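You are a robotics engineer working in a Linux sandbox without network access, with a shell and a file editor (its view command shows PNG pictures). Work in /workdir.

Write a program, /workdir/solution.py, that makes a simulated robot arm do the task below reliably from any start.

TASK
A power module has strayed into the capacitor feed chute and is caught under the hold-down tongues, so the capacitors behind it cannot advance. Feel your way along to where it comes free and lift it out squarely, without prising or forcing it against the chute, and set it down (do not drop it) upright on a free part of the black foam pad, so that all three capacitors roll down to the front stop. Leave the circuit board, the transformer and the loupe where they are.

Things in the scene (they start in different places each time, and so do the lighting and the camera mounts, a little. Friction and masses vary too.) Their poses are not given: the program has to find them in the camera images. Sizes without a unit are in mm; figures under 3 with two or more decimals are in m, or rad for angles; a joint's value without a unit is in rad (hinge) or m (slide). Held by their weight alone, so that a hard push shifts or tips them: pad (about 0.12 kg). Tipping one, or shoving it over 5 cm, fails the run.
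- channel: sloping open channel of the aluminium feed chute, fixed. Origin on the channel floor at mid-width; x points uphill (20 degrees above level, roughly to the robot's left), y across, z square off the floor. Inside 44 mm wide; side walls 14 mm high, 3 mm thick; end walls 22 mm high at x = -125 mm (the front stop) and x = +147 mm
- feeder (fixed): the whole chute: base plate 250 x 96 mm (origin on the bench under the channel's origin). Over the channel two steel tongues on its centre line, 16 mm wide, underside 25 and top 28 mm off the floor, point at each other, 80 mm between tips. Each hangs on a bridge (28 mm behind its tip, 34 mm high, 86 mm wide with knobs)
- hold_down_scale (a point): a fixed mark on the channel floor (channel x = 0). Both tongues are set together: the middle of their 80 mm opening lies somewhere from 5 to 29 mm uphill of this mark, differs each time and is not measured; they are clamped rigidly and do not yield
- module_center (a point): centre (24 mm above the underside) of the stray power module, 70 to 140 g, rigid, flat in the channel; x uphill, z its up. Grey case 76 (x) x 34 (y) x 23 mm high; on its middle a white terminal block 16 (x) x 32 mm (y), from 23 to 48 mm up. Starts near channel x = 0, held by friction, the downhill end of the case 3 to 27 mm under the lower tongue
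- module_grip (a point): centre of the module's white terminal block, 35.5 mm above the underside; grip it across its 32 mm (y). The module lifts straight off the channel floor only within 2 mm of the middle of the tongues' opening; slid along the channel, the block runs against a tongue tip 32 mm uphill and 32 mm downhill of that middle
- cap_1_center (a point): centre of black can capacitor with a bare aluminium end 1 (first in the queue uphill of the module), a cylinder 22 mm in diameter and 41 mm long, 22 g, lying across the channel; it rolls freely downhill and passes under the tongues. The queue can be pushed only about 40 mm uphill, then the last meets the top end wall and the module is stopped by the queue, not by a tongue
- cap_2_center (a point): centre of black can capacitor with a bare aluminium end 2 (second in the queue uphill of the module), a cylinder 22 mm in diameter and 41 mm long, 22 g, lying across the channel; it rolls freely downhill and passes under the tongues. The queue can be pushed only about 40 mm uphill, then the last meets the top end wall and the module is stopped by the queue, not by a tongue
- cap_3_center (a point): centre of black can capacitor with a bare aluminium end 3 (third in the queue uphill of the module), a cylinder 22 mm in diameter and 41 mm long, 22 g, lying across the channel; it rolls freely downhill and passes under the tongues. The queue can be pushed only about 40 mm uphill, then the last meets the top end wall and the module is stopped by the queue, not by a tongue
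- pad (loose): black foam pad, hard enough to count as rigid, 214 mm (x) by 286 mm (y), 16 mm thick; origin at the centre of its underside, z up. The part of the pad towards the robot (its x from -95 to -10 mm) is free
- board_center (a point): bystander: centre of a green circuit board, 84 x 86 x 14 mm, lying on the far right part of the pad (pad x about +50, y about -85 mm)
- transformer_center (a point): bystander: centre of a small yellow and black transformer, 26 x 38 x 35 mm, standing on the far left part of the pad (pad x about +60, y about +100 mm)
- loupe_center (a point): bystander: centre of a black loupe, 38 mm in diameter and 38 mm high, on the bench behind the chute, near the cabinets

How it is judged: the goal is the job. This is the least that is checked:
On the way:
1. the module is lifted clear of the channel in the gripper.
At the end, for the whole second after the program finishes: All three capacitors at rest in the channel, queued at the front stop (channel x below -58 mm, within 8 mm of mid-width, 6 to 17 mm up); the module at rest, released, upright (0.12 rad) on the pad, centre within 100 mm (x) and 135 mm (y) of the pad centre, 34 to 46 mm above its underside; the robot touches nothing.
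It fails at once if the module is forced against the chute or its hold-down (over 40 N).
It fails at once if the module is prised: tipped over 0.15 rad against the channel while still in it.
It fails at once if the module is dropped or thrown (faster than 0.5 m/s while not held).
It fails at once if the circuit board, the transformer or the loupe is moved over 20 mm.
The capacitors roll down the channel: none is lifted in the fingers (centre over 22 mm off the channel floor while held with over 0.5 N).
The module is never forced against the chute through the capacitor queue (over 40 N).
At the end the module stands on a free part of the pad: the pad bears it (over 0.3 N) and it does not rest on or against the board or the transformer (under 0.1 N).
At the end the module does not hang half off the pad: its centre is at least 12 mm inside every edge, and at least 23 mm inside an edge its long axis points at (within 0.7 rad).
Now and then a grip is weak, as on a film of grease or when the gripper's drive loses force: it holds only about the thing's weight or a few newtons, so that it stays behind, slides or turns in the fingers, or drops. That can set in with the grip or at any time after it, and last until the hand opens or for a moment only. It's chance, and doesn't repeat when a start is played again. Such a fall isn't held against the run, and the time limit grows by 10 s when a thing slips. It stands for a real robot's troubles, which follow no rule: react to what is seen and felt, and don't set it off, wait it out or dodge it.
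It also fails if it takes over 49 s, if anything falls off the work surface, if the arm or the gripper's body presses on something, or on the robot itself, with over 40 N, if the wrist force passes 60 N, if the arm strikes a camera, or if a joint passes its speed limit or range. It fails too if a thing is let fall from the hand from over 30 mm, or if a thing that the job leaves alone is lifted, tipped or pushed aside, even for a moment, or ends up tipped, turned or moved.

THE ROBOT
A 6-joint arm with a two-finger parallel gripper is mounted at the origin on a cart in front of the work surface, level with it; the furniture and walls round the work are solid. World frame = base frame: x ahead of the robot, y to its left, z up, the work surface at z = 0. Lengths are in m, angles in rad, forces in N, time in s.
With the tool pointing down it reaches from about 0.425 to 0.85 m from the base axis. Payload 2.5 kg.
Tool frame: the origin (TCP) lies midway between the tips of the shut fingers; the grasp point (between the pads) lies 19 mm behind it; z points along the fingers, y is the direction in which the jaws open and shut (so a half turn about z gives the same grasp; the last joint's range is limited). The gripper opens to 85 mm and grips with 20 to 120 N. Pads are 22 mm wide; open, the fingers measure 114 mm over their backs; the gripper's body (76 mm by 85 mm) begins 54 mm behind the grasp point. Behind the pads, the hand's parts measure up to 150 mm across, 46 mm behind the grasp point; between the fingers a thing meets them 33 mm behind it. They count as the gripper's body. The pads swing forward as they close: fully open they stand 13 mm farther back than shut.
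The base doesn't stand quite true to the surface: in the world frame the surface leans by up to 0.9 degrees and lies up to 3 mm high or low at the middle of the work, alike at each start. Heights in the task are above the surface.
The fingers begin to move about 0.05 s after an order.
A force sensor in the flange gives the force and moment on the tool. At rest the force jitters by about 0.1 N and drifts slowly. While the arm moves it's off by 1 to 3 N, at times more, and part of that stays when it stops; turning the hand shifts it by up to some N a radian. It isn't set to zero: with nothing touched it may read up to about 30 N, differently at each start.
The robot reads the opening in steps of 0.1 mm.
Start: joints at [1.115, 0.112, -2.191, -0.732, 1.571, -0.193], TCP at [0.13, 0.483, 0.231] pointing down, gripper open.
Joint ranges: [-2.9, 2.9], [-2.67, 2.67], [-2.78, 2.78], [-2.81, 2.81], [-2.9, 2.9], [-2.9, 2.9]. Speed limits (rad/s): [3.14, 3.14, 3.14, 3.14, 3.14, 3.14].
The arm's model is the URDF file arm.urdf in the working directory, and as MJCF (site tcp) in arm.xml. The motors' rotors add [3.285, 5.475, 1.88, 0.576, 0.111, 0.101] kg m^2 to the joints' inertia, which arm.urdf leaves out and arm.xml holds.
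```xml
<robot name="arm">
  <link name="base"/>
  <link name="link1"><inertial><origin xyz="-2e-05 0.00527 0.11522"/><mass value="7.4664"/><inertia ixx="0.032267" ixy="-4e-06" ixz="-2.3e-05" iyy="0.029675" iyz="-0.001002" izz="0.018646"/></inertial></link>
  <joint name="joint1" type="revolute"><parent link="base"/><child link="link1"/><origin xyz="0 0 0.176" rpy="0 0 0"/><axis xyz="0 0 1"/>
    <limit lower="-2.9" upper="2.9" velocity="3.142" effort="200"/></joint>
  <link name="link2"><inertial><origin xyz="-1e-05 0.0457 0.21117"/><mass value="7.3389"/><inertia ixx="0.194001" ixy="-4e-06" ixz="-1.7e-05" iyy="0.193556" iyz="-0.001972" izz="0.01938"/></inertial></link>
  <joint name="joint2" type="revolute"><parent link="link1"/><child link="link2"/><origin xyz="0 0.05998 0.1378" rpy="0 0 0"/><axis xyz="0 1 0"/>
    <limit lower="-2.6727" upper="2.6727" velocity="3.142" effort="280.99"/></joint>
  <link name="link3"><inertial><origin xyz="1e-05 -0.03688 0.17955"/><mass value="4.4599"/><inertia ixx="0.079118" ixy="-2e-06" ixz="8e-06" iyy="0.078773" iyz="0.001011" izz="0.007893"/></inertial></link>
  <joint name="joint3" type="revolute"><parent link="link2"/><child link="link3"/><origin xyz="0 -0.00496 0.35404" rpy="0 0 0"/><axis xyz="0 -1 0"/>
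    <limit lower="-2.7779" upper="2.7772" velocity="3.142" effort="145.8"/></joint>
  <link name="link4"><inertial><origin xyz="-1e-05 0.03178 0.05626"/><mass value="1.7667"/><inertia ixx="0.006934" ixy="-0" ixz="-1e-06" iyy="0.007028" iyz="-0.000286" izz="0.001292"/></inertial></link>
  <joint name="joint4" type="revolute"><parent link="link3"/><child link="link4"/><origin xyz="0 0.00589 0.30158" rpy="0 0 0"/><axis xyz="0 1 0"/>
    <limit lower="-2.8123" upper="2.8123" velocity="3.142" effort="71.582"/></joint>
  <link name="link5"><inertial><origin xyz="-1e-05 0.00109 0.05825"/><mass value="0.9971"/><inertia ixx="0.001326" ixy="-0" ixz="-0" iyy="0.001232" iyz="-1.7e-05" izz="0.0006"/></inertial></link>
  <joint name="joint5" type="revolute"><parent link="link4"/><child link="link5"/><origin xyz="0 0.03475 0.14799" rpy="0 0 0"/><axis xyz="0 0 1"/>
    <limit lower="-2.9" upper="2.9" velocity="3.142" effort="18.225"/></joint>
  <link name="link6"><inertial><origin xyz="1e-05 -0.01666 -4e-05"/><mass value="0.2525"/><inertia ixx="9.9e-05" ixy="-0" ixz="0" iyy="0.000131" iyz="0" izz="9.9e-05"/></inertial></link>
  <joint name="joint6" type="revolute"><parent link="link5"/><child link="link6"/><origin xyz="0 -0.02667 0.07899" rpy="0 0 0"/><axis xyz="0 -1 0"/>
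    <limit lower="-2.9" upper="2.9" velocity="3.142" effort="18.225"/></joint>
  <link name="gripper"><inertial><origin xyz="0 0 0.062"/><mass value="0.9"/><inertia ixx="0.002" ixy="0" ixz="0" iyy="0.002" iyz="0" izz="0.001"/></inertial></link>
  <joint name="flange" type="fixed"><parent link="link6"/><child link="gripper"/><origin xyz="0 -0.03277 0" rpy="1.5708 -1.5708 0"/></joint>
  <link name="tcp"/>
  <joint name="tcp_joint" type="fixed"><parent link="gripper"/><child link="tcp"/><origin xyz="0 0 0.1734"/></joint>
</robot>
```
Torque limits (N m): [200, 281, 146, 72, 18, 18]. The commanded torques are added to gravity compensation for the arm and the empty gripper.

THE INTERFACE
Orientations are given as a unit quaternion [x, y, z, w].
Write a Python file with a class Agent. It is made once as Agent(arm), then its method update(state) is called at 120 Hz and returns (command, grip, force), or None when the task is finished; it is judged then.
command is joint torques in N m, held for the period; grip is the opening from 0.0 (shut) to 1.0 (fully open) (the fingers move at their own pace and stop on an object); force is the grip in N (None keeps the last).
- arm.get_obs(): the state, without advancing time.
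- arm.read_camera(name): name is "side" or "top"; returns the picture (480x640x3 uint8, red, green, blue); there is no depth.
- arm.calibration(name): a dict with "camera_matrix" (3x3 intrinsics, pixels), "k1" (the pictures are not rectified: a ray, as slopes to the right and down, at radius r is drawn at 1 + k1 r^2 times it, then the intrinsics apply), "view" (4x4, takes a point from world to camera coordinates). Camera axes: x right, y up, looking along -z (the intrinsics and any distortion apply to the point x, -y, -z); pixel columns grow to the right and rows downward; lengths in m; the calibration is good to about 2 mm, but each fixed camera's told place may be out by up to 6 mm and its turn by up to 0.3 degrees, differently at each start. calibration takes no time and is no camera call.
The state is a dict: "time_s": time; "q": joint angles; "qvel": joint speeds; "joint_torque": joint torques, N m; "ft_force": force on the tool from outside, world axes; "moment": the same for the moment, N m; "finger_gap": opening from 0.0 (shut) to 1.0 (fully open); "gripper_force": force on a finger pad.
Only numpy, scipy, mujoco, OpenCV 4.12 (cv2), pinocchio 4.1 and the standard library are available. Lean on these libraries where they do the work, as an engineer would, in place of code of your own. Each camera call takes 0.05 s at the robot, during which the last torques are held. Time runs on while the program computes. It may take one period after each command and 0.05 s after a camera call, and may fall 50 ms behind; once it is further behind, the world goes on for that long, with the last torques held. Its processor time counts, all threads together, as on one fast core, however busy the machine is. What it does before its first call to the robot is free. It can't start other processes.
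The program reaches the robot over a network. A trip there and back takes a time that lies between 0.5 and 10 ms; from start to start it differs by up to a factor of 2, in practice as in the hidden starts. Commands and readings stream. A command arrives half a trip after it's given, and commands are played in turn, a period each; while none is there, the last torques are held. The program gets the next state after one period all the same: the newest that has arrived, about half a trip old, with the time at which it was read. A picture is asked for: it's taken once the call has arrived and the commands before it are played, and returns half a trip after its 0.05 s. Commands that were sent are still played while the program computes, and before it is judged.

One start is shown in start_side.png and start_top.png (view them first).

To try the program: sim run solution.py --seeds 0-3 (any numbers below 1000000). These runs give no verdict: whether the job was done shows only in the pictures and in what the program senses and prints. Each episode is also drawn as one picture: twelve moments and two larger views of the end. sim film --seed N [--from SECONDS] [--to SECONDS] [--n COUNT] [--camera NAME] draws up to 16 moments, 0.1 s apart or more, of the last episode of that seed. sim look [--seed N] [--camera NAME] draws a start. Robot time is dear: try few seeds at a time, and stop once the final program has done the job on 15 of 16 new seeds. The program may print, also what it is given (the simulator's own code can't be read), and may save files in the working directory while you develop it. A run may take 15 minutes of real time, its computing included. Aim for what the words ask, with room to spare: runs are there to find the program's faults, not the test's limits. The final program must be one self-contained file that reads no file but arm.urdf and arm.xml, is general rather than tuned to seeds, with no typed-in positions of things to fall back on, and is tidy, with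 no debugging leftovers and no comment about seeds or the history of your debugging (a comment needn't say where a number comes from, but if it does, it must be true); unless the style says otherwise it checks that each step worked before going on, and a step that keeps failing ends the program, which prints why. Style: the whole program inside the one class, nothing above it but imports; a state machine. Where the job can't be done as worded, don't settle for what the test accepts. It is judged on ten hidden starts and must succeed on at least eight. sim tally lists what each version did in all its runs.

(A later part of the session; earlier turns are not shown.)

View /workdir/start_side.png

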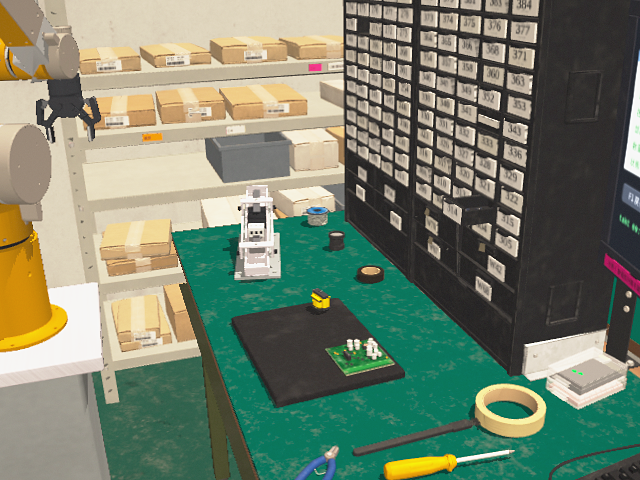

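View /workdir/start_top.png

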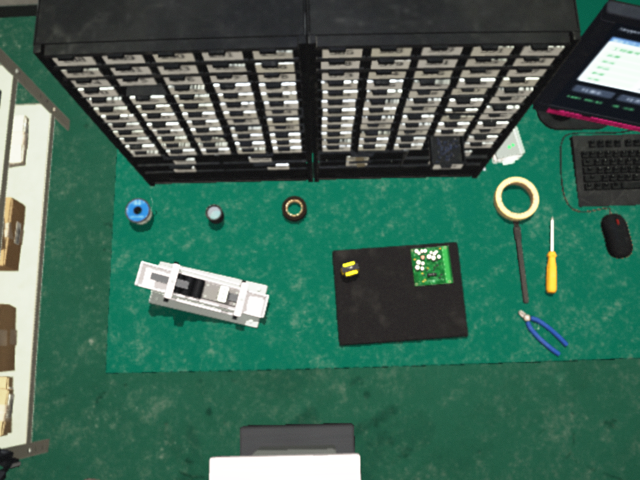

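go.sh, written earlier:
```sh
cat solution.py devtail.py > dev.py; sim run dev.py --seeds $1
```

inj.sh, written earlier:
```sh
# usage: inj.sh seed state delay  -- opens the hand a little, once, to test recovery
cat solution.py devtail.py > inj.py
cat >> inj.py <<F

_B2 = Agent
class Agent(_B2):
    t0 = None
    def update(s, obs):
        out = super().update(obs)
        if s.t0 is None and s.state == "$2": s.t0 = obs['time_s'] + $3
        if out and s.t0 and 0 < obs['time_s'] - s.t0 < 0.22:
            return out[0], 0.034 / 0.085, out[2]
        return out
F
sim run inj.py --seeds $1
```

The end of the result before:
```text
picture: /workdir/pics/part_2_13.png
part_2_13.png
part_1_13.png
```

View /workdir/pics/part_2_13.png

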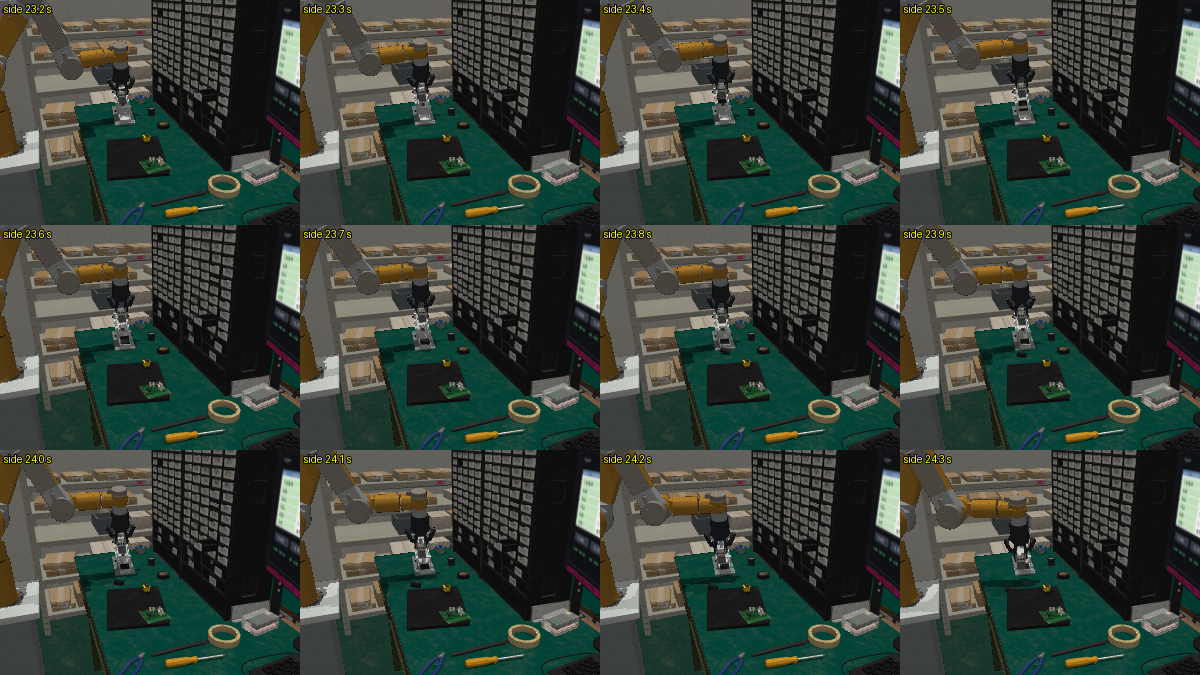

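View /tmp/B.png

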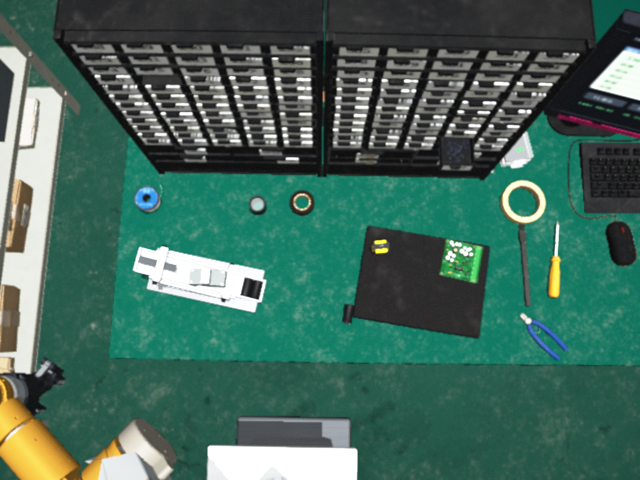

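```bash
cd /workdir; cat > caps.py <<'E'
import mujoco,numpy as np
from multiprocessing import Pool
def run(a):
    mode,seed=a;r=np.random.default_rng(seed);m0=r.uniform(.022,.029);mu=r.uniform(.15,.7);s=np.radians(20)
    tc=r.uniform(.004,.01);dr=r.uniform(.6,1)
    caps=''.join(f'<body pos="{m0+.0491+.0221*i} {r.uniform(-.001,.001)} .011"><freejoint/><geom type="cylinder" size=".011 .0205" euler="90 0 0" mass=".022"/></body>' for i in range(3))
    xml=f'''<mujoco><option timestep=".001" cone="elliptic" gravity="{-9.81*np.sin(s)} 0 {-9.81*np.cos(s)}"/><default><geom friction="{mu}" solref="{tc} {dr}"/></default><worldbody>
<geom type="box" size=".14 .025 .003" pos=".011 0 -.003"/><geom type="box" size=".14 .0015 .007" pos=".011 .0235 .007"/><geom type="box" size=".14 .0015 .007" pos=".011 -.0235 .007"/>
<geom type="box" size=".0015 .025 .011" pos="-.1265 0 .011"/><geom type="box" size=".021 .008 .0015" pos="{m0-.061} 0 .0265"/><geom type="box" size=".04 .008 .0015" pos="{m0+.08} 0 .0265"/>
<body mocap="true" pos="{m0} 0 .001"><geom type="box" size=".038 .017 .0115" pos="0 0 .0115"/></body>{caps}</worldbody></mujoco>'''
    M=mujoco.MjModel.from_xml_string(xml);d=mujoco.MjData(M);h=.001;top=0;v=0
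    slow,tilt=mode
    for k in range(5000):
        if k>200: h+=.001*(slow if .017<h<.026 else .06 if h<.017 else .15)
        th=-tilt*np.clip((h-.005)/.01,0,1)
        d.mocap_pos[0,2]=min(h,.1);d.mocap_quat[0]=[np.cos(th/2),0,np.sin(th/2),0]
        mujoco.mj_step(M,d);top=max(top,d.qpos[2::7].max());v=max(v,-d.qvel[0])
    return top*1e3,v,(d.qpos[0::7]<-.058).all() and (abs(d.qpos[2::7]-.011)<.005).all()
with Pool(4) as p:
  for mode in[(.2,0),(.02,0),(.005,0),(.005,.02),(.005,.04),(.008,.04),(.012,.04),(.008,.06)]:
    R=np.array(p.map(run,[(mode,s) for s in range(80)]))
    print(mode,'top pct50/90/100',np.percentile(R[:,0],[50,90,100]).round(1),'v',R[:,1].mean().round(2),'ok',R[:,2].mean())
E
time python caps.py
```

```text
(0.2, 0) top pct50/90/100 [13.9 15.1 19.5] v 0.91 ok 1.0
(0.02, 0) top pct50/90/100 [13.9 15.6 18.2] v 0.9 ok 1.0
(0.005, 0) top pct50/90/100 [14.1 16.8 18.5] v 0.89 ok 0.9625
(0.005, 0.02) top pct50/90/100 [14.5 16.6 18.7] v 0.75 ok 1.0
(0.005, 0.04) top pct50/90/100 [13.5 14.8 15.9] v 0.68 ok 1.0
(0.008, 0.04) top pct50/90/100 [14.2 15.6 18.4] v 0.71 ok 0.9875
(0.012, 0.04) top pct50/90/100 [14.6 15.8 17.5] v 0.71 ok 0.9875
(0.008, 0.06) top pct50/90/100 [13.7 15.1 16. ] v 0.68 ok 1.0

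real	0m55.396s
user	3m29.053s
sys	0m0.130s
```

```bash
cd /workdir; sed -i 's/mu=r.uniform(.15,.7)/mu=r.uniform(.5,1.2)/; s/tc=r.uniform(.004,.01);dr=r.uniform(.6,1)/tc=r.uniform(.004,.012);dr=r.uniform(.3,1)/; s/timestep=".001"/timestep=".002"/; s/range(5000)/range(2600)/; s/k>200: h+=.001/k>100: h+=.002/; s/,(d.qpos\[0::7\]<-.058).all() and (abs(d.qpos\[2::7\]-.011)<.005).all()/,(d.qpos[2::7]<0).any(),(d.qpos[0::7]>-.058).any()/; s/.ok.,R\[:,2\].mean()/"out",R[:,2].mean(),"stuck",R[:,3].mean()/; s/range(80)/range(160)/' caps.py; python caps.py
```

```text
(0.2, 0) top pct50/90/100 [ 15.2  21.  165.5] v 0.98 out 0.025 stuck 0.0125
(0.02, 0) top pct50/90/100 [16.8 23.2 81.4] v 1.02 out 0.03125 stuck 0.01875
(0.005, 0) top pct50/90/100 [ 16.6  21.  149.1] v 1.13 out 0.04375 stuck 0.05625
(0.005, 0.02) top pct50/90/100 [ 15.8  18.6 339.9] v 0.89 out 0.01875 stuck 0.35
(0.005, 0.04) top pct50/90/100 [1.51000e+01 1.76000e+01 2.68642e+04] v 0.74 out 0.01875 stuck 0.1875
(0.008, 0.04) top pct50/90/100 [1.52000e+01 1.83000e+01 2.68642e+04] v 0.74 out 0.0125 stuck 0.3375
(0.012, 0.04) top pct50/90/100 [1.54000e+01 1.84000e+01 2.68642e+04] v 0.76 out 0.0125 stuck 0.24375
(0.008, 0.06) top pct50/90/100 [   15.2    18.4 12090.1] v 0.72 out 0.0125 stuck 0.1875
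WARNING: Nan, Inf or huge value in QACC at DOF 11. The simulation is unstable. Time = 2.2280.

WARNING: Nan, Inf or huge value in QACC at DOF 3. The simulation is unstable. Time = 1.8680.

WARNING: Nan, Inf or huge value in QACC at DOF 11. The simulation is unstable. Time = 2.2280.

WARNING: Nan, Inf or huge value in QACC at DOF 11. The simulation is unstable. Time = 2.2280.

WARNING: Nan, Inf or huge value in QACC at DOF 3. The simulation is unstable. Time = 1.5140.

WARNING: Nan, Inf or huge value in QACC at DOF 3. The simulation is unstable. Time = 0.4120.
```

```bash
cd /workdir; sed -e '/^with Pool/,$d' -e 's/    return top.*/    return np.r_[mu,tc*1e3,dr,top*1e3,d.qpos[0::7]*1e3,d.qpos[2::7]*1e3,[d.xmat[b][1] for b in (2,3,4)],d.qvel[0::6]]/' caps.py > /tmp/c2.py; cat >> /tmp/c2.py <<'E'
np.set_printoptions(precision=2,suppress=True,linewidth=200)
for s in range(30):
    r=run(((.008,.04),s))
    if (r[4:7]>-58).any(): print(s,r)
E
python /tmp/c2.py; rm -f MUJOCO_LOG.TXT
```

```text
0 [      0.69       4.33       0.31   26864.24   -2363.82  -39828.68   26238.53 -279299.61   -1641.93 -118277.98      -0.53       0.74       0.56      -8.72     -16.37      -2.91]
1 [   1.17    5.15    0.96   16.84 -114.    -20.96    2.02   11.     11.03   11.01    0.     -0.13   -0.13   -0.     -0.     -0.  ]
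7 [   1.13   10.21    0.46   14.79 -113.97  -91.94  -38.84   11.03   11.01   11.03   -0.     -0.     -0.15    0.     -0.     -0.01]
12 [   1.16    5.51    0.43   15.03 -114.    -91.98   14.74   11.03   11.02   11.01   -0.     -0.      0.14   -0.     -0.     -0.  ]
15 [   1.07    6.76    0.33   14.44 -108.53  -46.78  -23.29   11.01   11.04   11.     -0.16   -0.16   -0.16   -0.     -0.     -0.  ]
16 [   0.8     4.75    0.54   15.4  -113.96  -91.93    9.46   11.03   11.03   11.04   -0.     -0.      0.16   -0.     -0.     -0.  ]
21 [   0.92    9.68    0.36   15.09 -113.96  -91.97    5.68   11.02   11.03   11.03   -0.     -0.     -0.16   -0.      0.     -0.  ]
29 [   0.85    8.15    0.49   14.79 -114.    -91.97  -26.76   11.     11.03   11.03   -0.     -0.      0.16    0.      0.     -0.  ]
```

```bash
cd /workdir; sed -i 's/mu=r.uniform(.5,1.2)/mu=r.uniform(.2,.5)/; s/tc=r.uniform(.004,.012);dr=r.uniform(.3,1)/tc=r.uniform(.008,.02);dr=r.uniform(.7,1)/; s/for mode in\[.*\]:/for mode in[(.2,0),(.02,0),(.005,.04),(.008,.05),(.008,.07)]:/' caps.py; python caps.py; rm -f MUJOCO_LOG.TXT
```

```text
(0.2, 0) top pct50/90/100 [14.2 15.8 26. ] v 1.09 out 0.0125 stuck 0.0
(0.02, 0) top pct50/90/100 [14.3 19.9 31. ] v 1.15 out 0.01875 stuck 0.0
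(0.005, 0.04) top pct50/90/100 [13.  15.7 22. ] v 0.75 out 0.00625 stuck 0.0
(0.008, 0.05) top pct50/90/100 [13.4 15.7 22.3] v 0.77 out 0.00625 stuck 0.0
(0.008, 0.07) top pct50/90/100 [13.  15.4 19.1] v 0.76 out 0.00625 stuck 0.0
```

```bash
cd /workdir; python - <<'E'
s=open('solution.py').read()
def rep(a,b,n=1):
    global s
    assert s.count(a)==n,(a,s.count(a)); s=s.replace(a,b)
def between(a,b,new):
    global s
    i=s.index(a);j=s.index(b,i);s=s[:i]+new+s[j:]
between("        look -> survey",'    """\n\n    DT','''        look -> survey -> grip -> find_stop -> centre -> lift -> let_queue_down
             -> carry -> set_down -> inspect -> done

    A step that goes wrong leads to inspect, by way of put_back while the module is still in
    the channel, or halt if it has fallen. Inspect finds the module again and goes on with
    grip (it lies in the channel), pick_off (on top of the chute), pick_up (upright in the
    wrong place), or lay_out and then stand_up (on its side).
''')
rep("    QUEUE_LENGTH = 0.066\n","    CAPACITOR_DIAMETER = 0.022\n    BRAKING_PITCH = 0.05\n")
rep("self.FRONT_STOP + self.QUEUE_LENGTH","self.FRONT_STOP + 3 * self.CAPACITOR_DIAMETER")
rep("MAX_GRIPS = 4","MAX_GRIPS = 5")
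rep("    COLLISION_FORCE = 25.0\n","    COLLISION_FORCE = 25.0\n    NEAREST_REACH = 0.42\n")
rep("CASE_HALF_LENGTH, CASE_TOP = 0.038, 0.023","CASE_HALF_LENGTH, CASE_HALF_WIDTH, CASE_TOP = 0.038, 0.017, 0.023")
rep("        self.holding = False\n        self.grips","        self.held_width = None\n        self.grips")
between("        if not self.holding:","            raise self.Setback(\"the module has slipped",'''        if self.held_width is None:
            return
        if self.gap < self.held_width - 0.008:
            self.held_width = None
''')
rep('''self.take_block(self.at(self.module_x, 0, self.GRIP_HEIGHT))
''','''self.take(self.at(self.module_x, 0, self.GRIP_HEIGHT), self.BLOCK_WIDTH)
        self.floor_z = self.local(self.tcp)[2]
        self.delivery = self.GRIP_HEIGHT, self.lengthwise_on_pad
''')
between("    def lift(self):","    def put_back",'''    def lift(self):
        """Lift square off the floor until the case has come up between the tongue tips."""
        self.free_point = self.at(*self.local(self.goal)[:2], self.floor_z)
        if (yield from self.feel(self.axes[:, 2], 0.006, speed=0.02, force=5.0, settle=0)):
            raise self.Setback("the module is still under a tongue", "put_back")
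        return "let_queue_down"

    def let_queue_down(self):
        """Lift on, using the module's underside as a brake for the capacitors.

        Let go all at once, they reach the front stop fast enough for one to hop over it. With its
        downhill end a little low, the slowly rising module walks them down its own length first.
        """
        axes = self.axes @ Rotation.from_euler("y", -self.BRAKING_PITCH).as_matrix()
        normal, braking_range = axes[:, 2], 0.007
        first_contact = self.free_point + (self.CAPACITOR_DIAMETER - braking_range / 2) * normal
        if (not (yield from self.try_move(first_contact, axes, force=10.0))
                or (yield from self.feel(normal, braking_range, speed=0.006, force=8.0, settle=0))
                or not (yield from self.try_move(self.free_point + 0.06 * normal, force=12.0))):
            raise self.Setback("the module caught on its way out", "put_back")
        return "carry"

''')
between("    def carry(self):","    def set_down",'''    def carry(self):
        """Bring the module low over the free part of the pad, turned as it is to be put down."""
        height, axes = self.delivery
        self.standing = self.pad_spot() + height * self.UP
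        yield from self.move(self.standing + 0.03 * self.UP, axes)
        return "set_down"

''')
rep('''        yield from self.open_hand(self.WORK_GAP)
        yield from self.move(self.goal - 0.06''','''        yield from self.open_hand(max(self.gap_order, self.WORK_GAP))
        yield from self.move(self.goal - 0.06''')
between("        self.module_x = self.find_module_in_channel(pictures","        if not self.stands_on_free_pad",'''        self.module_x, self.perch = self.find_module_at_chute(pictures)
        if self.module_x is not None:
            return "grip"
        if self.perch is not None:
            return "pick_off"
        self.module_origin, self.module_axes = self.find_loose_module(pictures)
        if np.hypot(*self.module_origin[:2]) < self.NEAREST_REACH:
            raise self.Failure("the module has fallen too near the robot to be reached")
        if self.module_axes[2, 2] < 0.5:
            laid_out = (np.linalg.norm(self.module_origin - self.pad_spot()) < 0.045
                        and abs(self.module_axes[:, 0] @ self.along_arm()[:, 0]) > 0.97)
            return "stand_up" if laid_out else "lay_out"
''')
between("    def pick_off(self):","    # -----",'''    def pick_off(self):
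        """Take the module off the top of the chute, where it lies about level."""
        level = self.axes @ Rotation.from_euler("y", self.SLOPE).as_matrix()
        grasp = self.at(*self.perch) + self.GRIP_HEIGHT * self.axes[:, 2]
        yield from self.fetch(grasp, level, self.BLOCK_WIDTH, clearance=0.025)
        self.delivery = self.GRIP_HEIGHT, self.lengthwise_on_pad
        return "carry"

    def pick_up(self):
        """Take the module from where it stands on the bench or the pad."""
        yield from self.fetch(self.on_module(0, 0, self.GRIP_HEIGHT), self.module_axes, self.BLOCK_WIDTH)
        self.delivery = self.GRIP_HEIGHT, self.lengthwise_on_pad
        return "carry"

    def lay_out(self):
        """Move the lying module to the pad, lengthwise to the arm, where the hand can lean both ways."""
        length, _, top = self.module_axes.T
        height = 0.010
        grasp = self.on_module(0, 0, self.BLOCK_TOP / 2) + (height - self.CASE_HALF_WIDTH) * self.UP
        yield from self.fetch(grasp, np.c_[np.cross(top, self.UP), top, self.UP], self.BLOCK_TOP)
        self.delivery = height, self.along_arm()
        return "carry"

    def stand_up(self):
        """Grip the lying module's block with the hand leaning 45 degrees, then lean it the other way."""
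        top = self.module_axes[:, 2]
        hinge, height = np.cross(top, self.UP), 0.036
        vertical = np.c_[np.cross(hinge, self.UP), hinge, self.UP]
        before, after = (Rotation.from_rotvec(lean * hinge).as_matrix() @ vertical for lean in (-np.pi / 4, np.pi / 4))
        yield from self.fetch(self.on_module(0, 0, height) - 0.004 * self.UP, before, 2 * self.BLOCK_HALF_LENGTH)
        self.delivery = height, after
        return "carry"

'''.replace("length, _, top = self.module_axes.T","top = self.module_axes[:, 2]"))
between("    def take_block","    def open_hand",'''    def take(self, grasp, width):
        """Advance to a grasp and close on a part of the module that has the given width."""
        self.grips += 1
        if self.grips > self.MAX_GRIPS:
            raise self.Failure(f"the module is not standing on the pad after {self.MAX_GRIPS} grips")
        if not (yield from self.try_move(grasp, force=8.0, speed=0.06)):
            raise self.Setback("the fingers met something on the way to the module", "inspect")
        yield from self.wait(0.15)
        self.unloaded = self.force
        self.force_order = self.FIRM_GRIP
        yield from self.ramp_gap(width - 0.004, speed=0.07)
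        self.gap_order = 0.0
        yield from self.wait(0.2)
        if abs(self.gap - width) > 0.004:
            self.gap_order = width + 0.02
            raise self.Setback("the fingers did not close on the module as expected", "inspect")
        self.held_width = width

    def fetch(self, grasp, axes, width, clearance=0.014):
        """Come in from the parking place along -z of the axes, take the module and raise it."""
        near = grasp + 0.04 * axes[:, 2]
        self.gap_order = width + 2 * clearance
        yield from self.move(np.r_[near[:2], max(near[2] + 0.02, self.TRAVEL_HEIGHT)], axes, arc=True)
        yield from self.move(near)
        yield from self.take(grasp, width)
        if not (yield from self.try_move(grasp + 0.06 * self.UP, force=8.0, speed=0.06)):
            yield from self.feel(-self.UP, self.tcp[2] - grasp[2])
            yield from self.release()
            raise self.Setback("the module is caught where it lies", "inspect")

    def release(self):
        """Ease the grip off, so that a module that sits askew settles instead of falling."""
        width, self.held_width = self.held_width, None
        self.gap_order = self.gap - 0.001
        yield from self.ramp_gap(self.gap + 0.005, speed=0.012)
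        yield from self.open_hand(width + 0.02)

''')
rep('''    def swing(self, gap):''','''    def on_module(self, *point):
        """A point of the loose module's frame in world coordinates."""
        return self.module_origin + self.camera_error + self.module_axes @ point

    def pad_spot(self):
        return self.pad_origin + self.camera_error + self.pad_axes @ [*self.PAD_SPOT, self.PAD_TOP]

    def along_arm(self):
        """Level axes with x in the plane in which the arm bends when the hand is over the pad."""
        x, y, _ = self.pad_spot()
        sideways_offset = self.kinematics(np.array([0, 0, 0, 0, np.pi / 2, 0]))[0][1]
        return Rotation.from_euler("z", np.arctan2(y, x) - np.arcsin(sideways_offset / np.hypot(x, y))).as_matrix()

    def swing(self, gap):''')
between("    def find_perched_module","    def queue_is_at",'''    def find_module_at_chute(self, pictures):
        """The module's channel x if it lies on the floor, and its origin (channel frame) if on top; else None."""
        module_x = self.find_module_in_channel(pictures["top"])
        flat = self.find_wire_holes(pictures["side"], self.HOLE_HEIGHT)
        raised = self.find_wire_holes(pictures["side"], self.PERCH_HEIGHT + self.HOLE_HEIGHT)
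        if flat is None or raised is None or self.side_error is None:
            return module_x, None
        to_middle = [self.BLOCK_HALF_LENGTH, 0] - self.side_error
        if module_x is None:
            module_x = self.middle - self.STOP_TO_MIDDLE
        if abs((flat + to_middle)[0] - module_x) < 0.008:
            return module_x, None
        return None, np.r_[raised + to_middle, self.PERCH_HEIGHT]

''')
between("        return origin + np.array([self.box((-0.038","    def stands_on",'''        case = self.box((-1, 1), (-1, 1), (0, self.CASE_TOP)) * [self.CASE_HALF_LENGTH, self.CASE_HALF_WIDTH, 1]
        block = self.box((-1, 1), (-1, 1), (self.CASE_TOP, self.BLOCK_TOP)) * [self.BLOCK_HALF_LENGTH,
                                                                               self.BLOCK_WIDTH / 2, 1]
        return origin + np.array([case, block]) @ axes.T

''')
rep("[-0.100, -0.135]) & (corners < [-0.005, 0.135])","[-0.103, -0.139]) & (corners < [-0.002, 0.139])")
rep("        print('   fit', roll, fit.x, np.mean(np.abs(fit.fun)))\n","")
open('solution.py','w').write(s)
E
cat > kin.py <<'E'
# kinematic dry run of the recovery moves: joint ranges and speeds
exec(open('tv.py').read().split('for k')[0])
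from scipy.spatial.transform import Rotation as Ro
for f in ('old/547_160.pkl','old/561_111.pkl'):
 D=pickle.load(open(f,'rb'))
 for state,roll,yaw,pos in [('stand_up',r,y,None) for r in(1,-1) for y in(-.2,.2)]+[('lay_out',1,y,p) for y in (0,.8,1.6,2.4) for p in([.425,0,.017],[.5,-.35,.03])]:
    a=Agent(Arm({n:(None,c) for n,c in D['cams'].items()}));a.__dict__.update(D['v']);a.grips=0
    a.lengthwise_on_pad=a.pad_axes@Ro.from_euler('z',np.pi/2).as_matrix()
    a.module_axes=(a.along_arm() if pos is None else np.eye(3))@Ro.from_euler('ZX',[yaw,roll*np.pi/2]).as_matrix()
    a.module_origin=a.pad_spot()+[0,0,.017]-.024*a.module_axes[:,2] if pos is None else np.array(pos)
    a.state=state;a.step=getattr(a,state)();Q=[];w=.016 if pos is None else .048;low=9
    for i in range(3000):
        g=max(a.gap_order,w-.0014)
        a.update(dict(q=a.q_ref.copy(),qvel=a.qvel_ref,finger_gap=g/.085,ft_force=np.zeros(3),gripper_force=60));Q.append(a.q_ref);low=min(low,a.data.body('link4').xpos[2])
        if a.state=='set_down':break
    Q=np.array(Q);print(state,roll,yaw,'t',round(i/120,1),Q.min(0).round(2),Q.max(0).round(2),'v',(abs(np.diff(Q,axis=0)).max()*120).round(2),'j4 z',round(low,3))
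E
python kin.py
```

```text
stand_up 1 -0.2 t 7.3 [-1.13  0.12 -2.57 -1.61  0.9  -1.89] [ 0.82  0.88 -1.91 -0.54  2.34 -0.19] v 1.67 j4 z 0.24
stand_up 1 0.2 t 7.4 [-1.07  0.12 -2.46 -1.36  0.79 -2.3 ] [ 0.82  0.75 -1.96 -0.25  2.23 -0.19] v 1.69 j4 z 0.278
stand_up -1 -0.2 t 7.2 [-1.05  0.12 -2.4  -1.46  0.9  -1.77] [ 0.82  0.77 -1.69 -0.12  2.35 -0.19] v 1.67 j4 z 0.283
stand_up -1 0.2 t 7.2 [-1.    0.12 -2.29 -1.33  0.8  -2.23] [ 0.82  0.9  -1.9  -0.35  2.24 -0.19] v 1.67 j4 z 0.235
lay_out 1 0 t 6.0 [-0.7   0.1  -2.59 -1.87  1.57 -0.28] [ 0.82  0.89 -2.2  -0.73  1.57 -0.  ] v 1.59 j4 z 0.247
lay_out 1 0 t 6.8 [-0.8   0.12 -2.28 -1.39  1.57 -0.8 ] [ 0.82  0.88 -1.84 -0.73  1.57 -0.  ] v 1.77 j4 z 0.26
lay_out 1 0.8 t 6.5 [-0.7   0.12 -2.53 -1.79  1.57 -1.05] [ 0.82  0.87 -2.2  -0.73  1.57 -0.  ] v 1.45 j4 z 0.247
lay_out 1 0.8 t 7.6 [-0.77  0.12 -2.28 -1.39  1.57 -1.57] [ 0.82  0.89 -1.8  -0.73  1.57 -0.  ] v 1.76 j4 z 0.26
lay_out 1 1.6 t 7.4 [-0.7   0.12 -2.51 -1.77  1.57 -1.81] [ 0.82  0.87 -2.2  -0.73  1.57 -0.  ] v 1.95 j4 z 0.247
lay_out 1 1.6 t 8.5 [-0.74  0.12 -2.28 -1.39  1.56 -2.34] [ 0.82  0.89 -1.82 -0.73  1.57 -0.  ] v 1.71 j4 z 0.26
lay_out 1 2.4 t 8.3 [-0.7   0.12 -2.53 -1.8   1.56 -2.58] [ 0.82  0.87 -2.2  -0.73  1.57 -0.  ] v 2.5 j4 z 0.247
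lay_out 1 2.4 t 6.6 [-0.73  0.12 -2.28 -1.39  1.57 -0.19] [ 0.82  0.87 -1.88 -0.73  1.57  0.01] v 1.09 j4 z 0.26
stand_up 1 -0.2 t 7.3 [-1.06  0.12 -2.53 -1.56  0.89 -1.89] [ 0.82  0.87 -1.83 -0.51  2.34 -0.19] v 1.67 j4 z 0.24
stand_up 1 0.2 t 7.4 [-1.    0.12 -2.42 -1.31  0.79 -2.3 ] [ 0.82  0.77 -1.89 -0.22  2.23 -0.19] v 1.69 j4 z 0.275
stand_up -1 -0.2 t 7.2 [-0.96  0.12 -2.32 -1.4   0.89 -1.75] [ 0.82  0.8  -1.66 -0.12  2.35 -0.19] v 1.67 j4 z 0.279
stand_up -1 0.2 t 7.2 [-0.92  0.12 -2.22 -1.34  0.79 -2.21] [ 0.82  0.92 -1.88 -0.35  2.25 -0.19] v 1.67 j4 z 0.229
lay_out 1 0 t 5.9 [-0.64  0.08 -2.62 -1.91  1.57 -0.3 ] [ 0.82  0.91 -2.2  -0.73  1.57 -0.  ] v 1.68 j4 z 0.247
lay_out 1 0 t 6.9 [-0.81  0.12 -2.2  -1.33  1.57 -0.81] [ 0.82  0.88 -1.86 -0.73  1.57 -0.  ] v 1.74 j4 z 0.26
lay_out 1 0.8 t 6.4 [-0.64  0.11 -2.56 -1.83  1.57 -1.07] [ 0.82  0.88 -2.2  -0.73  1.57 -0.  ] v 1.52 j4 z 0.247
lay_out 1 0.8 t 7.6 [-0.78  0.12 -2.2  -1.33  1.57 -1.58] [ 0.82  0.89 -1.82 -0.73  1.57 -0.  ] v 1.86 j4 z 0.26
lay_out 1 1.6 t 7.3 [-0.64  0.11 -2.54 -1.81  1.57 -1.82] [ 0.82  0.88 -2.2  -0.73  1.57 -0.  ] v 1.96 j4 z 0.247
lay_out 1 1.6 t 8.4 [-0.75  0.12 -2.2  -1.33  1.56 -2.35] [ 0.82  0.88 -1.84 -0.73  1.57 -0.  ] v 1.78 j4 z 0.26
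lay_out 1 2.4 t 8.2 [-0.64  0.11 -2.56 -1.84  1.56 -2.59] [ 0.82  0.89 -2.2  -0.73  1.57 -0.  ] v 2.5 j4 z 0.247
lay_out 1 2.4 t 6.6 [-0.74  0.12 -2.2  -1.33  1.57 -0.19] [ 0.82  0.87 -1.9  -0.73  1.57 -0.  ] v 1.1 j4 z 0.26
```

```bash
cd /workdir; python - <<'E'
s=open('solution.py').read()
a='''        turn = np.zeros(3) if axes is None else self.turn_to(axes, bearings[1] - bearings[0])
        for s in self.ease(np.linalg.norm(position - start), speed, np.linalg.norm(turn)):
'''
assert a in s
s=s.replace(a,'''        base_turn = bearings[1] - bearings[0]
        turn = np.zeros(3) if axes is None else self.turn_to(axes, base_turn)
        angle = max(np.linalg.norm(turn), abs(turn[2] - base_turn))
        for s in self.ease(np.linalg.norm(position - start), speed, angle):
''')
open('solution.py','w').write(s)
E
mv logs/* old/; sh go.sh 11-13; sh inj.sh 14 carry 0.2;  sh inj.sh 15 carry 0.45; python plot.py logs/557_168.pkl 10.5 19
```

View /tmp/P.png

```text
seed 11: ran (23.11 s, 0.11 s of it while the program computed)
  peaks (forces smoothed over 0.04 s; joint_speed as a share of its limit): {'wrist_N': 7.29, 'joint_speed': 0.41}
  printed:
    [0.00] look
    [0.11] survey
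    [7.98] grip
    [10.11] find_stop
    [11.36] centre
    [12.46] lift
    [12.83] let_queue_down
    [14.67] carry
    [16.03] set_down
    [18.02] inspect
    The module stands on the pad and the capacitors are at the front stop.
    [21.49] done
    logs/492_129.pkl [ 7.5733 -0.1602  4.2692] mid 28.8 stop err -0.1 [-0.0499  0.0284]
seed 12: ran (24.19 s, 0.06 s of it while the program computed)
  peaks (forces smoothed over 0.04 s; joint_speed as a share of its limit): {'wrist_N': 6.83, 'joint_speed': 0.39}
  printed:
    [0.00] look
    [0.11] survey
    [8.75] grip
    [10.88] find_stop
    [12.12] centre
    [13.22] lift
    [13.59] let_queue_down
    [15.43] carry
    [16.96] set_down
    [18.99] inspect
    The module stands on the pad and the capacitors are at the front stop.
    [22.62] done
    logs/510_179.pkl [-1.9718 -4.2292  4.8008] mid 26.3 stop err -0.0 [-0.0525  0.0281]
seed 13: ran (24.25 s)
  peaks (forces smoothed over 0.04 s; joint_speed as a share of its limit): {'wrist_N': 6.7, 'joint_speed': 0.39}
  printed:
    [0.00] look
    [0.11] survey
    [9.18] grip
    [11.32] find_stop
    [12.56] centre
    [13.66] lift
    [14.03] let_queue_down
    [15.88] carry
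    [17.32] set_down
    [19.28] inspect
    The module stands on the pad and the capacitors are at the front stop.
    [22.74] done
    logs/557_168.pkl [-5.7537 -3.4194  4.0323] mid 27.3 stop err -0.1 [-0.0519  0.0272]
seed 11 drawn, picture: /workdir/pics/film_30_11.png
seed 12 drawn, picture: /workdir/pics/film_30_12.png
seed 13 drawn, picture: /workdir/pics/film_30_13.png
3 run
seed 14: ran (41.16 s, 0.12 s of it while the program computed)
  peaks (forces smoothed over 0.04 s; joint_speed as a share of its limit): {'wrist_N': 6.72, 'joint_speed': 0.56}
  printed:
    [0.00] look
    [0.11] survey
    [9.00] grip
    [11.17] find_stop
    Setback in state 'find_stop': the grip has lost its force.
    [11.68] put_back
    [12.63] inspect
    [15.27] grip
    [18.59] find_stop
    [19.73] centre
    [20.83] lift
    [21.20] let_queue_down
    [23.13] carry
    The grip sags in state 'carry': gripping harder.
    Setback in state 'carry': the module has slipped out of the fingers.
    [23.69] halt
    [23.84] inspect
    [26.74] pick_up
    [31.92] carry
    [33.91] set_down
    [35.92] inspect
    The module stands on the pad and the capacitors are at the front stop.
    [39.54] done
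    logs/548_123.pkl [ 1.6019 -7.9319  4.2148] mid 16.8 stop err -0.3 [-0.0501  0.026 ]
seed 14 drawn, picture: /workdir/pics/film_31_14.png
1 run
seed 15: ran (33.29 s, 0.07 s of it while the program computed)
  peaks (forces smoothed over 0.04 s; joint_speed as a share of its limit): {'wrist_N': 7.3, 'joint_speed': 0.51}
  printed:
    [0.00] look
    [0.11] survey
    [8.79] grip
    [10.96] find_stop
    [12.23] centre
    [13.33] lift
    [13.71] let_queue_down
    [15.54] carry
    The grip sags in state 'carry': gripping harder.
    Setback in state 'carry': the module has slipped out of the fingers.
    [16.35] halt
    [16.50] inspect
    [19.84] pick_up
    [25.04] carry
    [26.02] set_down
    [28.02] inspect
    The module stands on the pad and the capacitors are at the front stop.
    [31.72] done
    logs/539_166.pkl [ 0.3299 -4.8     4.1321] mid 16.3 stop err -0.2 [-0.0503  0.0279]
seed 15 drawn, picture: /workdir/pics/film_32_15.png
1 run
```

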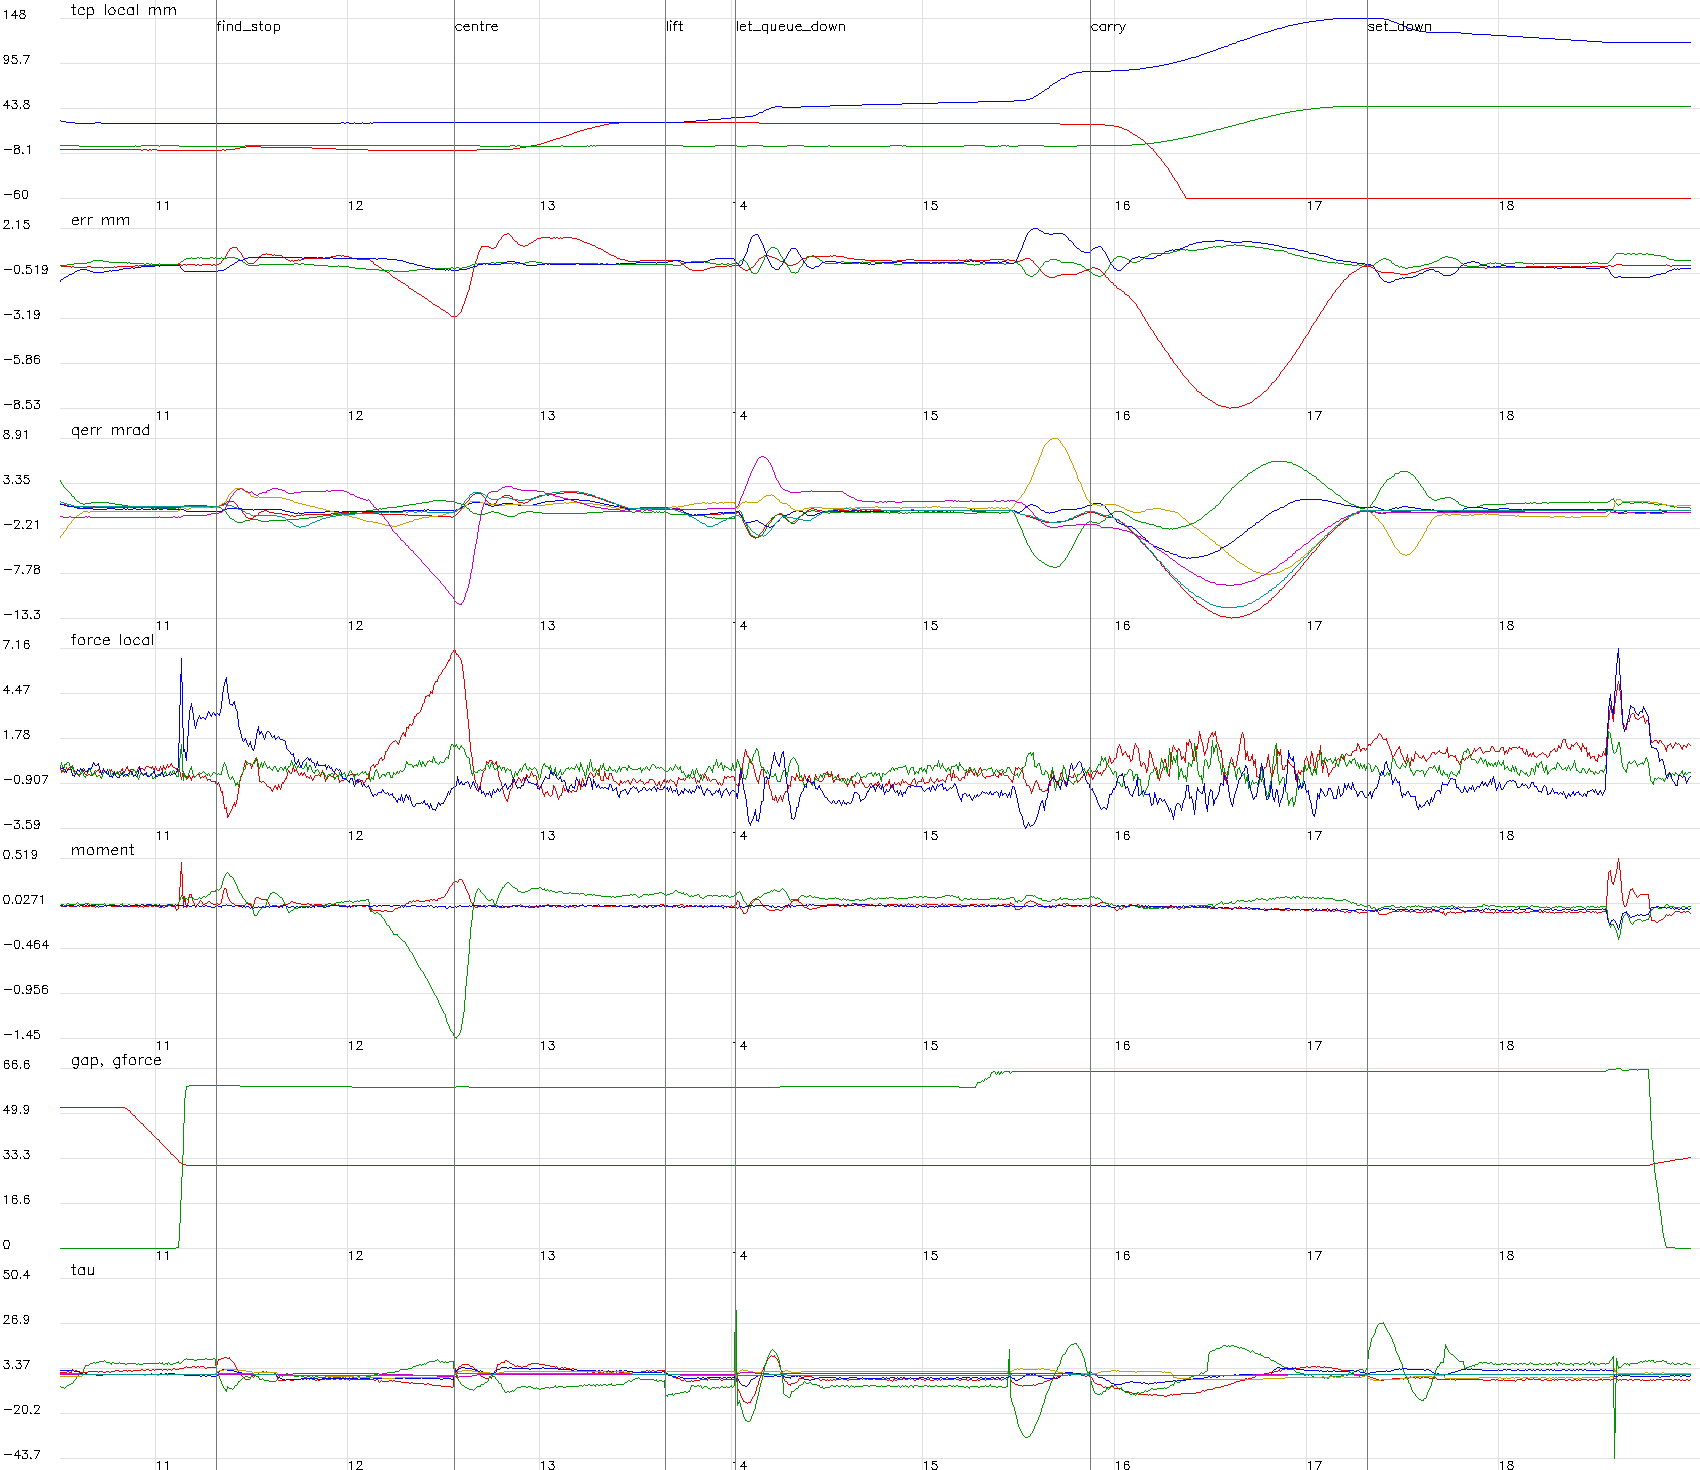

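```bash
cd /workdir; sed -i 's/self.try_move(first_contact, axes, force=10.0)/self.try_move(first_contact, axes, force=10.0, speed=0.03)/' solution.py
sim film --seed 13 --from 14.3 --to 15.8 --n 16 --camera side; python - <<'E'
import cv2,glob,os,numpy as np
f=max(glob.glob('pics/part_*_13.png'),key=os.path.getmtime);I=cv2.imread(f);print(I.shape)
T=[cv2.resize(cv2.convertScaleAbs(I[r*225+80:r*225+130,c*300+105:c*300+145],alpha=1.5),None,fx=5.5,fy=5.5,interpolation=cv2.INTER_CUBIC) for r in range(4) for c in range(4)]
cv2.imwrite('/tmp/A.png',np.vstack([np.hstack(T[:8]),np.hstack(T[8:])]))
E
cat solution.py devtail.py > inj.py; cat >> inj.py <<'F'

_B2 = Agent
class Agent(_B2):
    first = True
    def carry(s):
        if not s.first: return (yield from super().carry())
        s.first = False
        yield from s.move(s.pad_spot() + [0.01, 0.17, 0.05], Rotation.from_euler("ZX", [0.3, 1.05]).as_matrix())
        yield from s.release()
        return "inspect"
F
sim run inj.py --seeds 16
```

View /tmp/A.png

```text
picture: /workdir/pics/part_3_13.png
(900, 1200, 3)
seed 16: ran (35.62 s, 0.1 s of it while the program computed)
  peaks (forces smoothed over 0.04 s; joint_speed as a share of its limit): {'wrist_N': 6.89, 'joint_speed': 0.53}
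  printed:
    [0.00] look
    [0.11] survey
    [8.54] grip
    [10.73] find_stop
    [11.91] centre
    [13.01] lift
    [13.38] let_queue_down
    [15.37] carry
    [17.61] inspect
    [21.03] pick_up
    [26.23] carry
    [28.28] set_down
    [30.27] inspect
    The module stands on the pad and the capacitors are at the front stop.
    [34.02] done
    logs/528_118.pkl [2.0848 3.9055 4.1672] mid 6.8 stop err -0.0 [-0.0514  0.0263]
seed 16 drawn, picture: /workdir/pics/film_33_16.png
1 run
```

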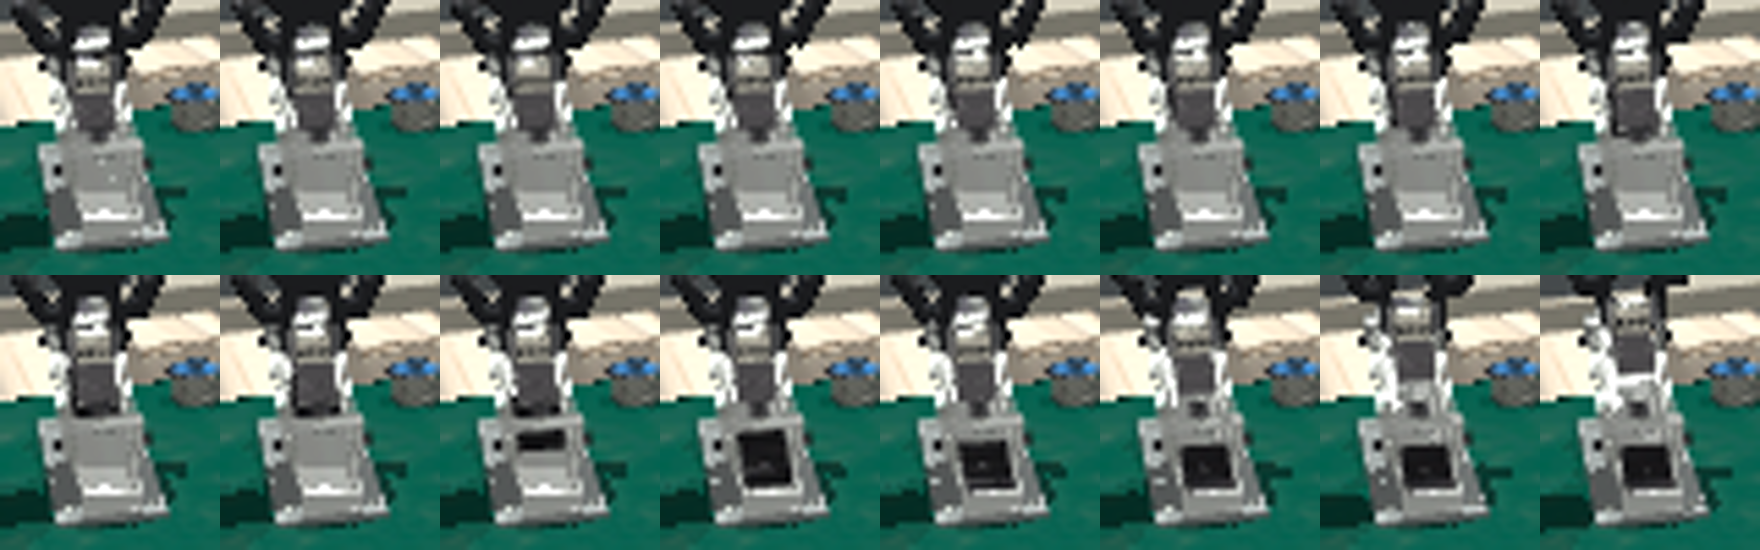

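```bash
cd /workdir; sed -i 's/\[0.01, 0.17, 0.05\], Rotation.from_euler("ZX", \[0.3, 1.05\])/[0.0, 0.0, 0.06], Rotation.from_euler("ZX", [0.1, 1.3])/' inj.py; sim run inj.py --seeds 17; ls -t pics | head -1
```

```text
seed 17: stopped at 18.94 s: joint 4 passed its speed limit (18.94 s)
  peaks (forces smoothed over 0.04 s; joint_speed as a share of its limit): {'wrist_N': 29.69, 'joint_speed': 1.33}
  printed:
    [0.00] look
    [0.11] survey
    [8.66] grip
    [10.80] find_stop
    [12.00] centre
    [13.10] lift
    [13.47] let_queue_down
    [15.47] carry
    [17.98] inspect
    Gave up in state 'inspect': the hand ran into something.
seed 17 drawn, picture: /workdir/pics/film_34_17.png
1 run
film_34_17.png
```

```bash
cd /workdir; sed -i 's/^        yield from s.release()$/        yield from s.release()\n        yield from s.move(s.goal + [0, 0, 0.08], Rotation.from_euler("z", 0.1).as_matrix())/; s/\[0.1, 1.3\]/[-0.1, 1.25]/' inj.py; tail -12 inj.py;  sim run inj.py --seeds 17; ls -t pics | head -1
```

```text
        return out

_B2 = Agent
class Agent(_B2):
    first = True
    def carry(s):
        if not s.first: return (yield from super().carry())
        s.first = False
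        yield from s.move(s.pad_spot() + [0.0, 0.0, 0.06], Rotation.from_euler("ZX", [-0.1, 1.25]).as_matrix())
        yield from s.release()
        yield from s.move(s.goal + [0, 0, 0.08], Rotation.from_euler("z", 0.1).as_matrix())
        return "inspect"
seed 17: ran (24.03 s)
  peaks (forces smoothed over 0.04 s; joint_speed as a share of its limit): {'wrist_N': 6.8, 'joint_speed': 0.68}
  printed:
    [0.00] look
    [0.11] survey
    [8.66] grip
    [10.80] find_stop
    [12.00] centre
    [13.10] lift
    [13.47] let_queue_down
    [15.47] carry
    [19.49] inspect
    The module stands on the pad and the capacitors are at the front stop.
    [22.52] done
    logs/545_99.pkl [ 4.021  -3.3356  4.0208] mid 23.3 stop err -0.3 [-0.0514  0.0586]
seed 17 drawn, picture: /workdir/pics/film_35_17.png
1 run
film_35_17.png
```

```bash
cd /workdir; python masks.py logs/545_99.pkl; sim film --seed 17 --from 17.3 --to 18.8 --n 8
```

View /tmp/A.png

```text
picture: /workdir/pics/part_4_17.png
```

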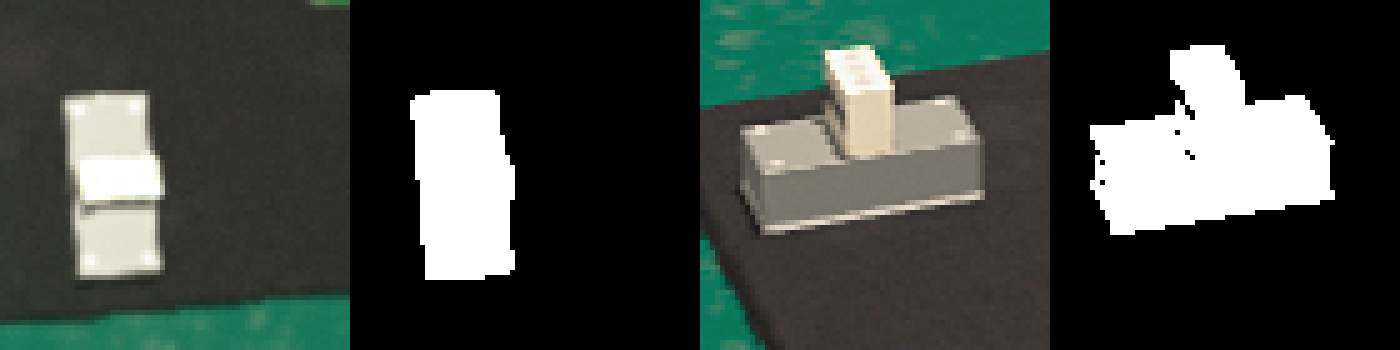

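```bash
cd /workdir; cat solution.py devtail.py > inj.py; cat >> inj.py <<'F'

_B2 = Agent
class Agent(_B2):
    first = True
    def survey(s):
        s.camera_error = np.array([4.021, -3.3356, 4.0208]) * 1e-3
        yield
        return "grip"
    def carry(s):
        if not s.first: return (yield from super().carry())
        s.first = False
        A = s.along_arm(); p = s.pad_spot() + [0.005, 0.06, 0]
        s.standing = p + .026 * s.UP
        yield from s.move(s.standing + .013 * s.UP, A)
        yield from s.set_down()
        yield from s.move(s.goal + .04 * s.UP)
        V = A @ Rotation.from_euler("z", np.pi / 2).as_matrix(); h = V[:, 1]
        b, a = (Rotation.from_rotvec(l * h).as_matrix() @ V for l in (np.pi / 4, -np.pi / 4))
        g = p + .036 * s.UP - .004 * np.cross(h, s.UP)
        yield from s.move(g + .035 * s.UP, b)
        yield from s.take(g, .016)
        yield from s.move(g + .03 * s.UP)
        s.standing = p + .013 * s.UP
        yield from s.move(s.standing + .035 * s.UP, a)
        s.grips = 1
        return "set_down"
F
sim run inj.py --seeds 17; ls -t pics | head -1
```

```text
seed 17: stopped at 48.63 s: joint 1 passed its speed limit (48.63 s, 0.2 s of it while the program computed)
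  peaks (forces smoothed over 0.04 s; joint_speed as a share of its limit): {'wrist_N': 27.56, 'joint_speed': 1.11}
  printed:
    [0.00] look
    [0.11] survey
    [0.12] grip
    [3.77] find_stop
    [5.01] centre
    [6.11] lift
    [6.47] let_queue_down
    [8.48] carry
    [18.75] set_down
    [20.85] inspect
    [24.66] lay_out
    [30.43] carry
    [31.07] set_down
    [33.02] inspect
    [36.96] stand_up
    [42.74] carry
    [44.48] set_down
    [46.37] inspect
    logs/545_99.pkl [ 4.021  -3.3356  4.0208] mid 23.3 stop err -0.2 [-0.0361  0.046 ]
    Gave up in state 'inspect': the hand ran into something.
seed 17 drawn, picture: /workdir/pics/film_36_17.png
1 run
film_36_17.png
```

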